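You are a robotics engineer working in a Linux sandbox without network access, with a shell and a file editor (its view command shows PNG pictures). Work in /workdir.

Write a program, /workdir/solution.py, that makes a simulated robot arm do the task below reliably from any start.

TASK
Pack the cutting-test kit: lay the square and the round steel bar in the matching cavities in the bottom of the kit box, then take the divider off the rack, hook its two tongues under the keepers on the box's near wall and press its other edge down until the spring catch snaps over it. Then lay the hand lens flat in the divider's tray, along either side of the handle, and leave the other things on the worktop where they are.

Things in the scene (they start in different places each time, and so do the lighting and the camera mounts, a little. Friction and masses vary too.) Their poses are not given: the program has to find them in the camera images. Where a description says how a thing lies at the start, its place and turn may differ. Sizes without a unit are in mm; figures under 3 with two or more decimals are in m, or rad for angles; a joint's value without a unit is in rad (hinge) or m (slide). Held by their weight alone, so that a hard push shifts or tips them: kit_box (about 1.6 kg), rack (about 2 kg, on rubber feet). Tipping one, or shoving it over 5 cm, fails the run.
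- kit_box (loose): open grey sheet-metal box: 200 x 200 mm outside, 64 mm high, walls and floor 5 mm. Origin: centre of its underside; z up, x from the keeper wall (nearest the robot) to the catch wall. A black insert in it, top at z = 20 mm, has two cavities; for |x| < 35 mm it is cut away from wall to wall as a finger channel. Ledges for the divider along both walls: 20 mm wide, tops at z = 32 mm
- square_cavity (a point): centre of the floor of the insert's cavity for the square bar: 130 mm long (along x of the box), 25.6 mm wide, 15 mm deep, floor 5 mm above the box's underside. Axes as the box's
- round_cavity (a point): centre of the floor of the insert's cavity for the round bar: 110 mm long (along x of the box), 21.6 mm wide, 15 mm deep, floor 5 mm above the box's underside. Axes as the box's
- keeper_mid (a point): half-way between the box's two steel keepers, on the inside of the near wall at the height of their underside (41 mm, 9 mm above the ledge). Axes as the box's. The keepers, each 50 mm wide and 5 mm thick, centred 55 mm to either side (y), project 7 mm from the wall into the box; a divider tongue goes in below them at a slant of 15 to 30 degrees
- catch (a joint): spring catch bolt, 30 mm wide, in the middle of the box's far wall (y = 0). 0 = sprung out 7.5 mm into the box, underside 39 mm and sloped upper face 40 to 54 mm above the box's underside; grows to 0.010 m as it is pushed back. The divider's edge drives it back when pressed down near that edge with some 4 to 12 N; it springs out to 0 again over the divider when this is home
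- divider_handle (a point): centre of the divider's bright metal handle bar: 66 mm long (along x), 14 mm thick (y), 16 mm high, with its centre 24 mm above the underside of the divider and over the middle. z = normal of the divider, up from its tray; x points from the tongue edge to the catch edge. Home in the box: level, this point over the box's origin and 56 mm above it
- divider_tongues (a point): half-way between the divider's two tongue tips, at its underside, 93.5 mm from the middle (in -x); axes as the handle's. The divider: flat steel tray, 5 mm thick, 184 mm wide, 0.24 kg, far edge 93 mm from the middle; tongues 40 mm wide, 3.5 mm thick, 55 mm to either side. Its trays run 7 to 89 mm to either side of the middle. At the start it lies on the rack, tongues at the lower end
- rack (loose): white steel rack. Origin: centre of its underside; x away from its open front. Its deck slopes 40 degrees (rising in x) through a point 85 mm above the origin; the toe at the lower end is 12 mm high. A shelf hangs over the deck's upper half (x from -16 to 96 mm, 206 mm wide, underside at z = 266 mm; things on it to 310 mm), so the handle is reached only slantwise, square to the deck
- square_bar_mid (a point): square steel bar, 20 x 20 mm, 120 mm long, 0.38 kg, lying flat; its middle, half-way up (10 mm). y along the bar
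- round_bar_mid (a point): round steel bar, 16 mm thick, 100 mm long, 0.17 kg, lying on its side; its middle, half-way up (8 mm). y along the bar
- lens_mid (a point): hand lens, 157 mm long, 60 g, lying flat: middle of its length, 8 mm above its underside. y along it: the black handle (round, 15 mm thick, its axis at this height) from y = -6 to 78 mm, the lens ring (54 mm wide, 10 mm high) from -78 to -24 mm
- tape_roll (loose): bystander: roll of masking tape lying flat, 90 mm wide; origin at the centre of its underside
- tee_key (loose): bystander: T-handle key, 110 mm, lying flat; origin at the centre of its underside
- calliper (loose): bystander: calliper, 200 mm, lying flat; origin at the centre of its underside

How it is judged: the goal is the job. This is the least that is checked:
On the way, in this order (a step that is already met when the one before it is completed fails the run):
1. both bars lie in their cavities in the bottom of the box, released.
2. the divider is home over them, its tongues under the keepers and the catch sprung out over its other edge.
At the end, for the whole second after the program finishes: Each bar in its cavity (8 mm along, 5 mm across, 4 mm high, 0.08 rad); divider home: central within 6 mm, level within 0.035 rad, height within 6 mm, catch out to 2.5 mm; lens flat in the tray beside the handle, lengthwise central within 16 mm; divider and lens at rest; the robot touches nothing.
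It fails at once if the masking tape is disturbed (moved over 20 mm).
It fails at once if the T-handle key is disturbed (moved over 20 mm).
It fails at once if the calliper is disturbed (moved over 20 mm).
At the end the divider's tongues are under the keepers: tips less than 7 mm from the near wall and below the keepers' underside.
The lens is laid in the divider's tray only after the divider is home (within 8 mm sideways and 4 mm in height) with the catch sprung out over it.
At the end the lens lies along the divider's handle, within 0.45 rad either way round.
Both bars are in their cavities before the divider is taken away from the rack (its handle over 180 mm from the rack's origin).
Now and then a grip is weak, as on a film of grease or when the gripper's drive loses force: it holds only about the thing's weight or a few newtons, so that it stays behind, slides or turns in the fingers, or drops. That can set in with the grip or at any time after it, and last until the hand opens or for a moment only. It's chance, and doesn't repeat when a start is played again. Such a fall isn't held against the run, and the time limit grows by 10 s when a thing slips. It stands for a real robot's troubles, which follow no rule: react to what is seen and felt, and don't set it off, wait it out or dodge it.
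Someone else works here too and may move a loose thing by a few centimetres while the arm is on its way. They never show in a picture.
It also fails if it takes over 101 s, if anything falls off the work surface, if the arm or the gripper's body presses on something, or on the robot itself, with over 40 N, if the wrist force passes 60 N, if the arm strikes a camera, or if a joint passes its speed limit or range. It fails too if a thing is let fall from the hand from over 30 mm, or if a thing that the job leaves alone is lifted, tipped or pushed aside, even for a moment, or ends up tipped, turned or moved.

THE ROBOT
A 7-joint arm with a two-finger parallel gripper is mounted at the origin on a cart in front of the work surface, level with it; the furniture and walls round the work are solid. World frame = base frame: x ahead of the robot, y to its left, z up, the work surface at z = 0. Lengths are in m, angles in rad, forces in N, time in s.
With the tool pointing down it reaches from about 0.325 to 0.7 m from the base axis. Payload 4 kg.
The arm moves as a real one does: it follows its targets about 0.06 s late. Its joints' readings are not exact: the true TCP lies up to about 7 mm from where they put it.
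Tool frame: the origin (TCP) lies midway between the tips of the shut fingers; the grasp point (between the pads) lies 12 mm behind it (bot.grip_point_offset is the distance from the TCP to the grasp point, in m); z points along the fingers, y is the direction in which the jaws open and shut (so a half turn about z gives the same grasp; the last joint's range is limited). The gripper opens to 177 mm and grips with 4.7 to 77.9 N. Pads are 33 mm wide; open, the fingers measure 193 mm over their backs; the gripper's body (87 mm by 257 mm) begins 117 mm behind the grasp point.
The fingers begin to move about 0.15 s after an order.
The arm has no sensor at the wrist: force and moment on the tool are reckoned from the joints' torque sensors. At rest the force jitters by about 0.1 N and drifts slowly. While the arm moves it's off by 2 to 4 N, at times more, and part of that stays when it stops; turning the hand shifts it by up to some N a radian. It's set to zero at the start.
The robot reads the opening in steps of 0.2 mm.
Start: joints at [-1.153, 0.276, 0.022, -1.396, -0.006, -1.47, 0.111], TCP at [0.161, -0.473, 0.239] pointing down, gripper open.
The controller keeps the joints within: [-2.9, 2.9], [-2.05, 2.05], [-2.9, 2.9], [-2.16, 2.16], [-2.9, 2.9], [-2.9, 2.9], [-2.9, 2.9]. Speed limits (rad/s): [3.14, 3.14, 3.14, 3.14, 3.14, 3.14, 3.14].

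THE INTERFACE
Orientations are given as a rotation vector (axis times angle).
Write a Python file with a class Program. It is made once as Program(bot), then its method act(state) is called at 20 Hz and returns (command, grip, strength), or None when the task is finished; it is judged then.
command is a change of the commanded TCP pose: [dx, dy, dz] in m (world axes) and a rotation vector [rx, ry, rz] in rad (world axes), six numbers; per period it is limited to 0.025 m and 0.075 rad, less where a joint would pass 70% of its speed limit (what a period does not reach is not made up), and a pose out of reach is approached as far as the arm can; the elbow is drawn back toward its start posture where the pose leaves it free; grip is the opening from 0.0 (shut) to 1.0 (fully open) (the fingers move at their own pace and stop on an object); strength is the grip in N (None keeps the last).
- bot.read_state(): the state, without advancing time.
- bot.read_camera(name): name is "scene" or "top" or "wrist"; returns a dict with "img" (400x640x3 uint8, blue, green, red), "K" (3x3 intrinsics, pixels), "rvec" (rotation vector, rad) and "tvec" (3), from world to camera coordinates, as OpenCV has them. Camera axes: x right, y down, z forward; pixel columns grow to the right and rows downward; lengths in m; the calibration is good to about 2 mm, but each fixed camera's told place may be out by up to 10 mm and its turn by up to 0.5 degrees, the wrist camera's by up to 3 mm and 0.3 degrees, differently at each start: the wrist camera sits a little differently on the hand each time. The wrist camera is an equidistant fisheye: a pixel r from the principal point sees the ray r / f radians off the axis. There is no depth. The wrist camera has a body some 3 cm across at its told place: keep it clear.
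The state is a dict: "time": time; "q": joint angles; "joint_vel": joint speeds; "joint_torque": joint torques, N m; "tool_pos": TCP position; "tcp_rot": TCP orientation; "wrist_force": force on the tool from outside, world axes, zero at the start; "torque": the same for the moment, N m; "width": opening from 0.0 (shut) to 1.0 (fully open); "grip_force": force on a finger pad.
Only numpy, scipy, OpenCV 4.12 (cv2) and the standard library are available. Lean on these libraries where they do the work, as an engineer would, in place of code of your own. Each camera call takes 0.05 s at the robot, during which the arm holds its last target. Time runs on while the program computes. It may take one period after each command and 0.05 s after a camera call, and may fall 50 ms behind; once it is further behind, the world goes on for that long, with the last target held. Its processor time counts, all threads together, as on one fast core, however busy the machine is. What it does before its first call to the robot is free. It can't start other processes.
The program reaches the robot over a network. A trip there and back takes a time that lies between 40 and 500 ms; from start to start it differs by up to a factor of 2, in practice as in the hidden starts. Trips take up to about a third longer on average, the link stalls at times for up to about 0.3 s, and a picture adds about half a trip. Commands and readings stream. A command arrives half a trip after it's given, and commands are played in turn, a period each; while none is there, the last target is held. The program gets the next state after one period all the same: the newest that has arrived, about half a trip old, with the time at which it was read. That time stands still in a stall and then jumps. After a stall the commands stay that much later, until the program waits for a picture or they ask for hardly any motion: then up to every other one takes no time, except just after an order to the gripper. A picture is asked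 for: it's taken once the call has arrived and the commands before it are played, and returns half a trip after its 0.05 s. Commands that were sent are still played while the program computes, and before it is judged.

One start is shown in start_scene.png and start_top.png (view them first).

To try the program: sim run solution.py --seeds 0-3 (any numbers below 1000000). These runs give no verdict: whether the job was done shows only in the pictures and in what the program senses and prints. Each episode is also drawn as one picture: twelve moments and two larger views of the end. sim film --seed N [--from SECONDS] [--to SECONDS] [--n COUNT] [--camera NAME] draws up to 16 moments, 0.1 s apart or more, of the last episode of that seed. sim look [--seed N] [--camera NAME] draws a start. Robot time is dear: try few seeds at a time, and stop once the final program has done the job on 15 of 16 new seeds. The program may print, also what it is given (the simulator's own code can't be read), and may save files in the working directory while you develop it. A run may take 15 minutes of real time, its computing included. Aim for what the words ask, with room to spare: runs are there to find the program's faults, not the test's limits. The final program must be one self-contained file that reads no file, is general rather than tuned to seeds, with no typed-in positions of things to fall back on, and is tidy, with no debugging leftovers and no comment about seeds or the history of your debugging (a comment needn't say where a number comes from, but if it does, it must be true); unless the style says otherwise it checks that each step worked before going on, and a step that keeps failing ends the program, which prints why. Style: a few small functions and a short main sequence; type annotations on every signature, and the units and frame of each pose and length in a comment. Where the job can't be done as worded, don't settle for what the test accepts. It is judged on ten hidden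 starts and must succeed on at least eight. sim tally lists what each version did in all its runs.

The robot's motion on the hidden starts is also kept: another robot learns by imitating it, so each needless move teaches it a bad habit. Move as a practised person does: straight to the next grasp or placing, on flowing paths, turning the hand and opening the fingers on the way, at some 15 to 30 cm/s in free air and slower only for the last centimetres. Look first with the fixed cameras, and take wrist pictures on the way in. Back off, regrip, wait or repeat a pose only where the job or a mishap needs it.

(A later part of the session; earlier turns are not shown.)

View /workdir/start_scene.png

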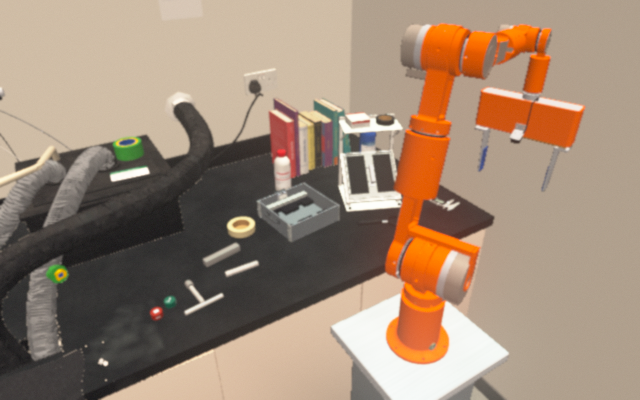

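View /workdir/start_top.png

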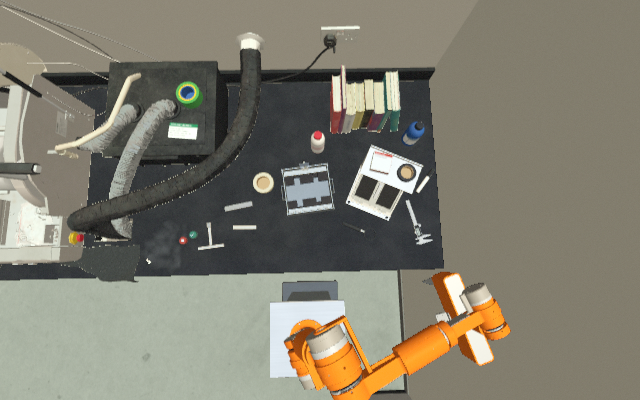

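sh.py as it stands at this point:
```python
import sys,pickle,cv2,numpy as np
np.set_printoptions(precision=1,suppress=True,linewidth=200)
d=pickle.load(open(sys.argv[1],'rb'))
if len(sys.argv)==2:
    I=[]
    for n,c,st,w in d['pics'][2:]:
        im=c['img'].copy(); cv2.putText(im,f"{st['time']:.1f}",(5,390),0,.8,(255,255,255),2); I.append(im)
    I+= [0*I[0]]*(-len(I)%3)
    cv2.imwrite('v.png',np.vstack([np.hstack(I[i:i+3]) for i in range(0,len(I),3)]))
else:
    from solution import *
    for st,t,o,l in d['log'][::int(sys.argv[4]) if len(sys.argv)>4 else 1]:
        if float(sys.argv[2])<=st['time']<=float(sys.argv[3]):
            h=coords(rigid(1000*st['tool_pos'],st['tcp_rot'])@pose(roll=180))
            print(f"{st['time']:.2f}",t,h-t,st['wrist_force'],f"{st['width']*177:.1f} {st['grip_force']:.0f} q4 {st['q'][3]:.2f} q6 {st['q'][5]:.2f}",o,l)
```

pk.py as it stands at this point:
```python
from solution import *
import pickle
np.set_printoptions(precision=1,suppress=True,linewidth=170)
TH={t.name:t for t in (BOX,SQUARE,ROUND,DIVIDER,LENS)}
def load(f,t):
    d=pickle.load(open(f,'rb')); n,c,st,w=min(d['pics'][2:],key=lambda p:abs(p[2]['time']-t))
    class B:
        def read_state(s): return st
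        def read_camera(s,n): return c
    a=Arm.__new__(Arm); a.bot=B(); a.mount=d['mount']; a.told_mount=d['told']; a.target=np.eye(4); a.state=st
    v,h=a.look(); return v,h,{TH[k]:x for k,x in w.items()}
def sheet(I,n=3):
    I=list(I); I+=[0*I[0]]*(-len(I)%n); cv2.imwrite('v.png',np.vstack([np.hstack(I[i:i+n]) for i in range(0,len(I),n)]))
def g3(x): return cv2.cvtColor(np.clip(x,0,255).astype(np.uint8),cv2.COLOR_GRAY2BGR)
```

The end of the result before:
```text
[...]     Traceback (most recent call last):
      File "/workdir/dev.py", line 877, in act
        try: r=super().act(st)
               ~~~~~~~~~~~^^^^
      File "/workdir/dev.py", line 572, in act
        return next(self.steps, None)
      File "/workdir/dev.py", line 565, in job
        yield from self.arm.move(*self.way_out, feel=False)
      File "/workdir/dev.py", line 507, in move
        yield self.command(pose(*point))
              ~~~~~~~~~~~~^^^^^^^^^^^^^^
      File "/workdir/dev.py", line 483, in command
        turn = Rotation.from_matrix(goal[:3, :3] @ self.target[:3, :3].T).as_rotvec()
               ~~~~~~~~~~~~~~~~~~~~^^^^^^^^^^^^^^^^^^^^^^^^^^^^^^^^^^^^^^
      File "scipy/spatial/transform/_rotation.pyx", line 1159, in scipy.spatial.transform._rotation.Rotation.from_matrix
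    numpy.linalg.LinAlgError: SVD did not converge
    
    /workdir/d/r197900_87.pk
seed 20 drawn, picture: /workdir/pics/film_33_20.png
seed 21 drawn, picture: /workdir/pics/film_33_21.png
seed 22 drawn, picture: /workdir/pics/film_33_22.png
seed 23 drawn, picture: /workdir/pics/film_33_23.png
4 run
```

```bash
cd /workdir; python3 sh.py d/r198613_88.pk 14.3 16.2 2; python3 sh.py d/r198613_88.pk 22.3 24.2 3;  python3 sh.py d/r198613_88.pk 29.3 30.3 3; python3 sh.py d/r198613_88.pk 38 41.8 2; echo; python3 sh.py d/r198014_82.pk 32.5 34.9 2; python3 - <<'E'
from pk import *
sheet([load(f,t)[0].colour for f,t in (('d/r198613_88.pk',12.7),('d/r198613_88.pk',29.4),('d/r198613_88.pk',36.9),('d/r198613_88.pk',41.8),('d/r198613_88.pk',43),('d/r198014_82.pk',43.9))],3)
E
```

View /workdir/v.png

```text
14.38 [443.9 276.    0.5  82.2   0.   -0. ] [ 0.4  0.1 -1.2 -0.2  0.9 -0.1] [-1.1 -0.2 20.7] 36.0 10 q4 -1.75 q6 -0.88 0.0 None
14.48 [443.9 276.    0.5  82.2   0.   -0. ] [ 0.9  0.  -1.2 -0.3  0.9 -0.2] [-0.   0.5 18.3] 28.1 9 q4 -1.75 q6 -0.88 0.0 None
14.58 [443.9 276.    0.7  82.2   0.   -0. ] [ 1.   0.  -1.5 -0.3  0.9 -0.2] [-0.6  0.1 19.3] 15.8 31 q4 -1.75 q6 -0.88 0.0 round bar
14.68 [443.9 276.    4.9  82.2   0.   -0. ] [ 0.9  0.  -5.6 -0.3  0.9 -0.2] [-0.6  0.1 19.3] 15.8 31 q4 -1.74 q6 -0.88 0.0 round bar
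14.78 [443.9 276.   18.4  82.2   0.   -0. ] [  1.    0.  -19.1  -0.3   0.9  -0.2] [-0.2 -0.  17.8] 15.8 30 q4 -1.74 q6 -0.88 0.0 round bar
14.88 [443.9 276.   41.2  82.2   0.   -0. ] [  1.    0.1 -41.8  -0.3   0.9  -0.1] [ 1.1 -0.   4.7] 15.8 25 q4 -1.74 q6 -0.88 0.0 round bar
14.98 [443.6 275.4   8.7  81.9   0.6   0.1] [-2.4 -2.2 -2.7 -0.1 -0.2  0.4] [ 0.5  0.4 -4.5] 15.8 25 q4 -1.73 q6 -0.91 0.0 round bar
15.08 [443.5 275.3   0.6  81.8   0.8   0.1] [-1.5 -3.1 25.6 -0.1 -0.4  0.3] [-1.1 -1.4  2.5] 15.8 25 q4 -1.71 q6 -0.96 0.0 round bar
15.18 [443.5 275.3   0.6  81.8   0.8   0.1] [ 5.   3.1 15.2  0.1  1.  -0.5] [ 0.9  4.9 -1.7] 15.8 25 q4 -1.73 q6 -0.90 0.0 round bar
15.28 [443.5 275.3   0.6  81.8   0.8   0.1] [ 1.4  1.3 -1.2 -0.5  1.  -0.1] [ 5.4  3.4 10.6] 15.8 34 q4 -1.75 q6 -0.87 0.0 round bar
15.38 [443.5 275.3   0.7  81.8   0.8   0.1] [ 1.3  1.2 -1.2 -0.3  0.9 -0.2] [-0.1  0.7 12.5] 15.8 32 q4 -1.75 q6 -0.87 0.0 round bar
15.48 [443.5 275.3   2.7  81.8   0.8   0.1] [ 1.3  1.3 -3.2 -0.3  1.  -0.2] [ 0.5  1.6 13.7] 15.8 32 q4 -1.75 q6 -0.87 0.0 round bar
15.58 [443.5 275.3   9.2  81.8   0.8   0.1] [ 1.3  1.2 -9.7 -0.3  1.  -0.2] [ 0.7  1.7 13.1] 15.8 32 q4 -1.75 q6 -0.87 0.0 round bar
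15.68 [443.5 275.3  20.2  81.8   0.8   0.1] [  1.3   1.2 -20.6  -0.3   1.   -0.2] [0.9 1.5 8.4] 15.8 29 q4 -1.75 q6 -0.87 0.0 round bar
15.78 [443.5 275.3  33.1  81.8   0.8   0.1] [ -0.7  -0.1 -32.2  -0.3   0.8   0.1] [ 0.6  1.1 -3.7] 15.8 25 q4 -1.74 q6 -0.88 0.0 round bar
15.88 [443.5 275.3  46.1  81.8   0.8   0.1] [ -2.5  -1.9 -35.7  -0.2   0.5   0.4] [ 1.1 -0.1 -2.1] 15.8 25 q4 -1.73 q6 -0.91 0.0 round bar
15.98 [443.5 275.3  59.1  81.8   0.8   0.1] [ -0.6  -1.  -34.5  -0.2   0.7   0.1] [ 1.3  0.2 -2.1] 15.8 25 q4 -1.72 q6 -0.94 0.0 round bar
16.08 [443.5 275.3  72.1  81.8   0.8   0.1] [ -0.3  -0.8 -34.1  -0.2   0.7   0.1] [ 2.3  0.6 -1.5] 15.8 25 q4 -1.70 q6 -0.97 0.0 round bar
16.18 [443.5 275.3  85.1  81.8   0.8   0.1] [ -0.4  -0.9 -34.1  -0.2   0.7   0.1] [-0.3  0.7 -3. ] 15.8 25 q4 -1.69 q6 -1.00 0.0 round bar
22.38 [456.3 237.1  -0.5  61.    0.8  -0. ] [ 1.2  0.9 -0.3  0.3  0.8 -0.2] [-7.3 -2.5 36. ] 15.8 36 q4 -1.76 q6 -0.85 0.0 round bar
22.52 [456.3 237.    9.1  61.    0.8  -0. ] [ 1.3  1.  -9.8  0.2  0.8 -0.2] [-5.8 -2.  33.6] 15.8 36 q4 -1.76 q6 -0.85 0.0 round bar
22.68 [457.4 237.4  16.5  61.2   1.2  -0.2] [  1.9   1.  -16.9   0.2   0.6  -0.2] [-0.1 -0.1  9.5] 15.8 31 q4 -1.76 q6 -0.85 0.0 round bar
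22.82 [459.2 238.5  -0.4  61.4   1.8  -0.4] [-7.  -4.  13.6 -0.1 -0.7  0.7] [-1.7 -1.6 -0.3] 15.8 25 q4 -1.75 q6 -0.90 0.0 round bar
22.98 [459.2 238.5  -0.4  61.4   1.8  -0.4] [ 0.   2.5 -0.1  0.4  0.8 -0. ] [-4.5  1.6 27.9] 15.8 51 q4 -1.77 q6 -0.83 0.0 round bar
23.12 [459.2 238.5  -0.3  61.4   1.8  -0.4] [ 2.7  3.1 -0.   0.2  1.1 -0.3] [-1.6  0.1 25.5] 15.8 38 q4 -1.77 q6 -0.83 0.0 round bar
23.27 [459.2 238.5   4.3  61.4   1.8  -0.4] [ 2.7  3.1 -4.6  0.2  1.1 -0.3] [-2.   0.3 25.6] 15.8 38 q4 -1.77 q6 -0.83 0.0 round bar
23.43 [459.2 238.5  19.2  61.4   1.8  -0.4] [  2.7   3.1 -19.4   0.2   1.2  -0.3] [ 0.3  0.5 18.2] 15.8 35 q4 -1.77 q6 -0.83 0.0 round bar
23.57 [459.8 240.1   5.4  61.6   2.6  -0.4] [-4.  -2.3 -2.1  0.  -0.4  0.3] [ 0.8 -0.  -2.4] 15.8 25 q4 -1.77 q6 -0.85 0.0 round bar
23.73 [460.  240.6   0.3  61.6   2.8  -0.5] [ 1.1 -0.1 16.8 -0.1  0.2 -0. ] [ 1.8 -0.2  4.4] 15.8 25 q4 -1.75 q6 -0.87 0.0 round bar
23.88 [460.  240.6   0.3  61.6   2.8  -0.5] [ 1.3  1.2 -0.   0.1  0.9 -0.1] [-1.1  0.7  3.9] 15.8 26 q4 -1.78 q6 -0.81 0.0 round bar
24.02 [460.  240.6   1.   61.6   2.8  -0.5] [ 2.9  1.4 -0.9  0.   1.1 -0.2] [-2.4  1.2 10.2] 15.8 31 q4 -1.78 q6 -0.81 0.0 round bar
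24.18 [460.  240.6   8.9  61.6   2.8  -0.5] [ 2.9  1.4 -8.7  0.   1.1 -0.2] [-1.7  1.6  7.8] 15.8 29 q4 -1.78 q6 -0.81 0.0 round bar
29.46 [659.2  -5.    9.1  -6.2   3.7  -0.8] [ 0.3 -0.7 -4.3  0.   0.1 -0. ] [-2.5 -0.9 22.4] 36.0 11 q4 -1.31 q6 -1.02 36.0 None
29.60 [657.5  -1.9  32.8  -6.3   3.4  -0.6] [  2.1  -3.7 -28.    0.1   0.4  -0.2] [-2.1 -1.1 17.9] 36.0 9 q4 -1.31 q6 -1.02 36.0 None
29.76 [657.9  -2.6  13.5  -6.3   3.5  -0.5] [-5.   6.4 -4.9 -0.  -0.8  0.3] [ 0.   0.2 -1.6] 36.0 0 q4 -1.31 q6 -1.05 36.0 None
29.91 [658.3  -3.2   5.7  -6.3   3.5  -0.5] [-1.2 12.6 26.8  0.1 -0.3  0.7] [ 0.2  1.9 10.5] 36.0 0 q4 -1.29 q6 -1.09 36.0 None
30.06 [658.3  -3.2   5.7  -6.3   3.5  -0.5] [-2.6 11.9 -1.1 -0.  -0.4  0.7] [-3.9  1.9  8.4] 36.0 3 q4 -1.32 q6 -1.03 36.0 None
30.21 [658.2  -3.1   6.4  -6.3   3.5  -0.5] [-2.6 11.9 -2.   0.  -0.4  0.7] [-7.7  2.9 20.3] 36.0 10 q4 -1.32 q6 -1.03 36.0 None
38.04 [660.7  47.7  86.7  -6.3  20.9   0.1] [ 1.7  4.1 13.5  0.  -0.   0.2] [-0.1  0.7  1. ] 13.6 70 q4 -1.60 q6 -0.72 0.0 divider
38.14 [660.7  47.7  81.6  -6.3  20.9   0.1] [ 1.2  3.7 11.2  0.6 -0.  -0. ] [ 2.7  2.7 -2.7] 13.6 70 q4 -1.61 q6 -0.71 0.0 divider
38.24 [660.4  47.7  77.7  -6.3  20.9   0.1] [ 1.1  3.2  8.2  0.3 -0.1  0. ] [ 1.1 -1.1 -2. ] 13.6 70 q4 -1.62 q6 -0.69 0.0 divider
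38.33 [659.   47.9  75.1  -6.3  20.9   0.1] [ 2.4  2.8  5.8  0.2 -0.1  0.1] [ 3.   1.4 -2.1] 13.6 70 q4 -1.63 q6 -0.68 0.0 divider
38.43 [656.1  48.2  74.   -6.3  20.9   0.1] [ 5.1  2.4  2.5  0.1 -0.1  0.1] [ 2.8  0.8 -1.6] 13.6 70 q4 -1.64 q6 -0.67 0.0 divider
38.54 [652.5  48.6  73.8  -6.3  20.9   0.1] [ 7.6  1.6 -0.7  0.  -0.1  0.2] [ 1.9  1.4 -1.2] 13.6 70 q4 -1.64 q6 -0.66 0.0 divider
38.64 [649.6  48.9  73.8  -6.3  20.9   0.1] [ 9.5  1.  -2.3 -0.1 -0.   0.2] [3.4 0.5 7.2] 13.6 70 q4 -1.65 q6 -0.65 0.0 divider
38.74 [648.1  49.1  73.8  -6.3  20.9   0.1] [ 9.3  0.9 -1.9 -0.1  0.2  0.2] [ 5.  -0.   8.1] 13.6 70 q4 -1.66 q6 -0.64 0.0 divider
38.84 [647.8  49.1  73.8  -6.3  20.9   0.1] [ 6.   1.2 -2.  -0.   0.1  0.2] [3.8 1.1 7.4] 13.6 70 q4 -1.67 q6 -0.64 0.0 divider
38.94 [647.8  49.1  73.8  -6.3  20.8   0.1] [ 4.1  1.4 -2.  -0.   0.1  0.2] [4.9 0.4 7.1] 13.6 70 q4 -1.67 q6 -0.64 0.0 divider
39.04 [648.   49.1  73.2  -6.3  20.5   0.1] [ 3.3  1.5 -1.4 -0.   0.5  0.2] [4.4 0.7 6.7] 13.6 70 q4 -1.68 q6 -0.64 0.0 divider
39.14 [648.8  49.   71.4  -6.3  19.3   0.1] [ 2.5  1.6  0.5 -0.1  1.7  0.2] [4.6 0.8 7. ] 13.6 70 q4 -1.68 q6 -0.64 0.0 divider
39.24 [650.1  48.9  68.2  -6.3  17.3   0.1] [ 0.5  1.7  3.5 -0.1  3.5  0.2] [ 4.1 -0.1  5.6] 13.6 70 q4 -1.68 q6 -0.64 0.0 divider
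39.34 [651.5  48.7  64.5  -6.3  14.9   0.1] [-2.1  2.9  5.7  0.   4.8  0.1] [ 2.  -0.   3.6] 13.6 70 q4 -1.66 q6 -0.67 0.0 divider
39.44 [652.8  48.6  60.8  -6.3  12.5   0.1] [-2.3  2.9  6.7  0.   5.4  0.1] [1.6 1.  3.4] 13.6 70 q4 -1.62 q6 -0.72 0.0 divider
39.54 [653.9  48.5  57.   -6.3  10.1   0.1] [-2.   2.8  6.9  0.   5.5  0.1] [ 1.5 -0.1  5. ] 13.6 70 q4 -1.57 q6 -0.78 0.0 divider
39.64 [654.9  48.4  53.3  -6.3   7.8   0.1] [-1.7  2.7  6.7  0.   5.4  0.1] [2.4 0.8 5.5] 13.6 70 q4 -1.51 q6 -0.85 0.0 divider
39.74 [655.7  48.3  50.   -6.3   5.7   0.1] [-1.3  2.7  6.2  0.   5.1  0. ] [1.4 1.6 6.6] 13.6 70 q4 -1.46 q6 -0.91 0.0 divider
39.84 [656.2  48.2  46.9  -6.3   3.9   0.1] [-0.9  2.6  5.4 -0.   4.6  0. ] [1.9 0.7 4. ] 13.6 70 q4 -1.40 q6 -0.98 0.0 divider
39.94 [656.7  48.2  43.9  -6.3   2.1   0.1] [-0.6  2.5  4.9  0.   4.1  0. ] [1.1 1.  5.7] 13.6 70 q4 -1.35 q6 -1.03 0.0 divider
40.04 [657.   48.1  41.2  -6.3   0.7   0.1] [-0.6  2.5  4.7  0.   3.6  0. ] [-0.5 -0.   6.9] 13.6 70 q4 -1.31 q6 -1.09 0.0 divider
40.14 [657.2  48.1  38.8  -6.3  -0.2   0.1] [-0.5  2.4  5.1  0.   2.8 -0. ] [-7.6  1.1 15. ] 13.6 70 q4 -1.26 q6 -1.14 0.0 divider
40.24 [657.3  48.1  36.8  -6.3  -0.7   0.1] [1.1 2.1 6.9 0.  2.  0.1] [-10.    0.1  25.9] 13.6 70 q4 -1.22 q6 -1.18 0.0 divider
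40.34 [657.8  48.9  38.9  -6.3  -0.4   0.1] [ 0.6  1.1  4.5 -0.   0.6  0. ] [-13.3  -0.2  33.4] 13.6 70 q4 -1.19 q6 -1.21 0.0 divider
40.44 [658.4  50.   43.4  -6.3   0.2   0.1] [-0.1 -0.  -0.2 -0.  -0.6 -0. ] [-17.3   2.2  42.3] 13.6 70 q4 -1.18 q6 -1.22 0.0 divider
40.54 [658.4  50.   43.4  -6.3   0.2   0.1] [-0.  -0.1 -0.1 -0.  -0.7 -0. ] [-12.2   2.1  34.5] 13.6 70 q4 -1.18 q6 -1.23 0.0 divider
40.64 [658.4  50.   43.4  -6.3   0.2   0.1] [ 0.2  0.3  0.2 -0.1 -0.3  0. ] [-8.5 -0.5 18.9] 13.6 70 q4 -1.19 q6 -1.22 0.0 divider
40.74 [658.4  50.   43.4  -6.3   0.2   0.1] [ 0.3  0.4  0.2 -0.2 -0.2  0.1] [-7.9  0.2 21.6] 13.6 70 q4 -1.19 q6 -1.21 0.0 divider
40.84 [658.4  50.   43.4  -6.3   0.2   0.1] [ 0.3  0.5  0.2 -0.2 -0.2  0. ] [-8.1  0.2 22. ] 13.6 70 q4 -1.19 q6 -1.21 0.0 divider
40.94 [658.4  50.   43.4  -6.3   0.2   0.1] [ 0.3  0.5  0.1 -0.2 -0.2 -0. ] [-8.3 -0.4 23. ] 13.6 70 q4 -1.19 q6 -1.21 0.0 divider
41.04 [658.6  50.4  43.5  -6.5   0.1   0.1] [ 0.1  0.1  0.  -0.  -0.   0. ] [-8.  -0.2 22.8] 13.6 70 q4 -1.19 q6 -1.21 0.0 divider
41.14 [658.7  50.5  43.5  -6.5   0.    0.1] [-0.  0.  0. -0. -0.  0.] [-8.1 -0.2 22.6] 13.6 70 q4 -1.19 q6 -1.21 36.0 None
41.24 [658.7  50.5  43.5  -6.5   0.    0.1] [ 0.  0.  0. -0. -0.  0.] [-8.8 -0.1 22.8] 13.6 70 q4 -1.19 q6 -1.21 36.0 None
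41.34 [658.7  50.5  43.5  -6.5   0.    0.1] [ 0.   0.   0.1 -0.  -0.1  0. ] [-7.9 -0.1 20.3] 13.6 70 q4 -1.19 q6 -1.22 36.0 None
41.44 [658.7  50.5  43.5  -6.5   0.    0.1] [ 0.6  0.2 -0.4 -0.1  0.   0.1] [1.2 0.8 3.6] 15.1 0 q4 -1.19 q6 -1.21 36.0 None
41.54 [658.7  50.5  43.5  -6.5   0.    0.1] [ 0.6  0.  -1.8 -0.1 -0.   0. ] [ 1.5 -1.7  0.6] 29.9 0 q4 -1.19 q6 -1.21 36.0 None

32.55 [581.  -37.   64.1   0.9  14.1   0.1] [-4.2 -0.7  8.8 -0.1  5.1  0. ] [-1.3 -2.6 -0.6] 13.8 28 q4 -1.85 q6 -0.62 0.0 divider
32.64 [582.3 -37.   60.3   0.9  11.7   0.1] [-4.3 -0.2  9.4 -0.1  5.6  0.1] [-1.7 -0.8  0.5] 13.8 28 q4 -1.81 q6 -0.66 0.0 divider
32.74 [583.4 -37.   56.5   0.9   9.4   0.1] [-4.1  0.1  9.2 -0.1  5.6  0.1] [-3.1 -1.4 -0.7] 13.8 28 q4 -1.77 q6 -0.72 0.0 divider
32.85 [584.3 -36.9  53.    0.9   7.2   0.1] [-3.8  0.3  8.6 -0.1  5.2  0.1] [-0.7 -1.8 -1.1] 13.8 28 q4 -1.72 q6 -0.79 0.0 divider
32.94 [585.  -36.9  49.7   0.9   5.2   0.1] [-3.5  0.4  8.2 -0.1  4.9  0.1] [-1.1 -1.8 -3.4] 13.8 28 q4 -1.67 q6 -0.84 0.0 divider
33.05 [585.5 -36.9  46.7   1.    3.5   0.1] [-3.1  0.5  7.1 -0.1  4.2  0.1] [-2.3 -1.9 -1.9] 13.8 28 q4 -1.62 q6 -0.90 0.0 divider
33.15 [585.9 -36.9  43.8   1.    1.8   0.1] [-3.   0.6  6.8 -0.1  3.8  0.1] [-3.5 -0.2  3.6] 13.8 28 q4 -1.58 q6 -0.95 0.0 divider
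33.25 [586.3 -36.9  41.2   1.    0.6   0.1] [-2.8  0.6  6.8 -0.1  3.3  0.1] [-4.4 -0.   3.3] 13.8 28 q4 -1.54 q6 -0.99 0.0 divider
33.35 [586.4 -36.9  38.9   1.   -0.2   0.1] [-2.3  0.6  5.9 -0.1  2.4  0.1] [-1.7 -2.4  0.1] 13.8 28 q4 -1.51 q6 -1.03 0.0 divider
33.45 [586.5 -36.9  36.9   1.   -0.6   0.1] [-1.9  0.7  5.5 -0.1  1.4  0.1] [-4.2 -1.7  5.2] 13.8 28 q4 -1.48 q6 -1.06 0.0 divider
33.55 [586.5 -36.9  35.5   1.   -0.8   0.1] [-0.8  0.7  4.7 -0.1  0.8  0. ] [-1.7 -2.3  4.9] 13.8 28 q4 -1.46 q6 -1.08 0.0 divider
33.65 [586.6 -36.9  34.8   1.   -0.9   0.1] [-0.3  0.7  3.1 -0.   0.5  0. ] [-2.3 -2.8  5. ] 13.8 28 q4 -1.45 q6 -1.09 0.0 divider
33.75 [586.6 -36.9  34.7   1.   -0.9   0.1] [-0.1  0.7  1.6  0.   0.2  0. ] [-4.1 -3.5  8.1] 13.8 31 q4 -1.45 q6 -1.10 0.0 divider
33.85 [586.6 -36.9  34.7   1.   -0.9   0.1] [ 0.2  0.6  1.5  0.1  0.1 -0. ] [-4.1 -3.9 11.9] 13.8 29 q4 -1.44 q6 -1.10 0.0 divider
33.95 [586.6 -36.9  34.7   1.   -0.9   0.1] [ 0.3  0.7  1.5  0.1  0.1 -0. ] [-4.2 -4.4 11.8] 13.8 28 q4 -1.44 q6 -1.10 0.0 divider
34.05 [586.7 -36.6  35.3   1.   -0.9   0.1] [ 0.2  0.4  0.9  0.   0.  -0. ] [-4.3 -4.2 12.4] 13.8 28 q4 -1.44 q6 -1.10 0.0 divider
34.15 [586.9 -36.2  36.2   1.   -0.9   0.1] [ 0.  0. -0.  0. -0. -0.] [-4.6 -4.4 12.7] 13.8 28 q4 -1.44 q6 -1.10 0.0 divider
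34.25 [586.9 -36.2  36.2   1.   -0.9   0.1] [ 0.1  0.  -0.   0.  -0.  -0. ] [-4.4 -4.4 12.5] 13.8 28 q4 -1.44 q6 -1.10 36.0 None
34.35 [586.9 -36.2  36.2   1.   -0.9   0.1] [ 0.1  0.  -0.   0.  -0.  -0.1] [-4.1 -4.2 11. ] 13.8 28 q4 -1.44 q6 -1.10 36.0 None
34.44 [586.9 -36.2  36.2   1.   -0.9   0.1] [ 0.1  0.  -0.   0.  -0.  -0. ] [-4.3 -3.8 11.5] 13.8 28 q4 -1.44 q6 -1.10 36.0 None
34.54 [586.9 -36.2  36.2   1.   -0.9   0.1] [ 0.4 -2.3  0.1  0.1 -0.  -0.3] [-1.8 -5.6  6.9] 20.6 3 q4 -1.44 q6 -1.10 36.0 None
34.90 [587.  -36.2  37.7   1.   -0.9   0.1] [ 0.6 -5.7 -1.2 -0.2  0.  -0.4] [-3.2 -9.9  6.3] 36.0 3 q4 -1.44 q6 -1.10 36.0 None
```

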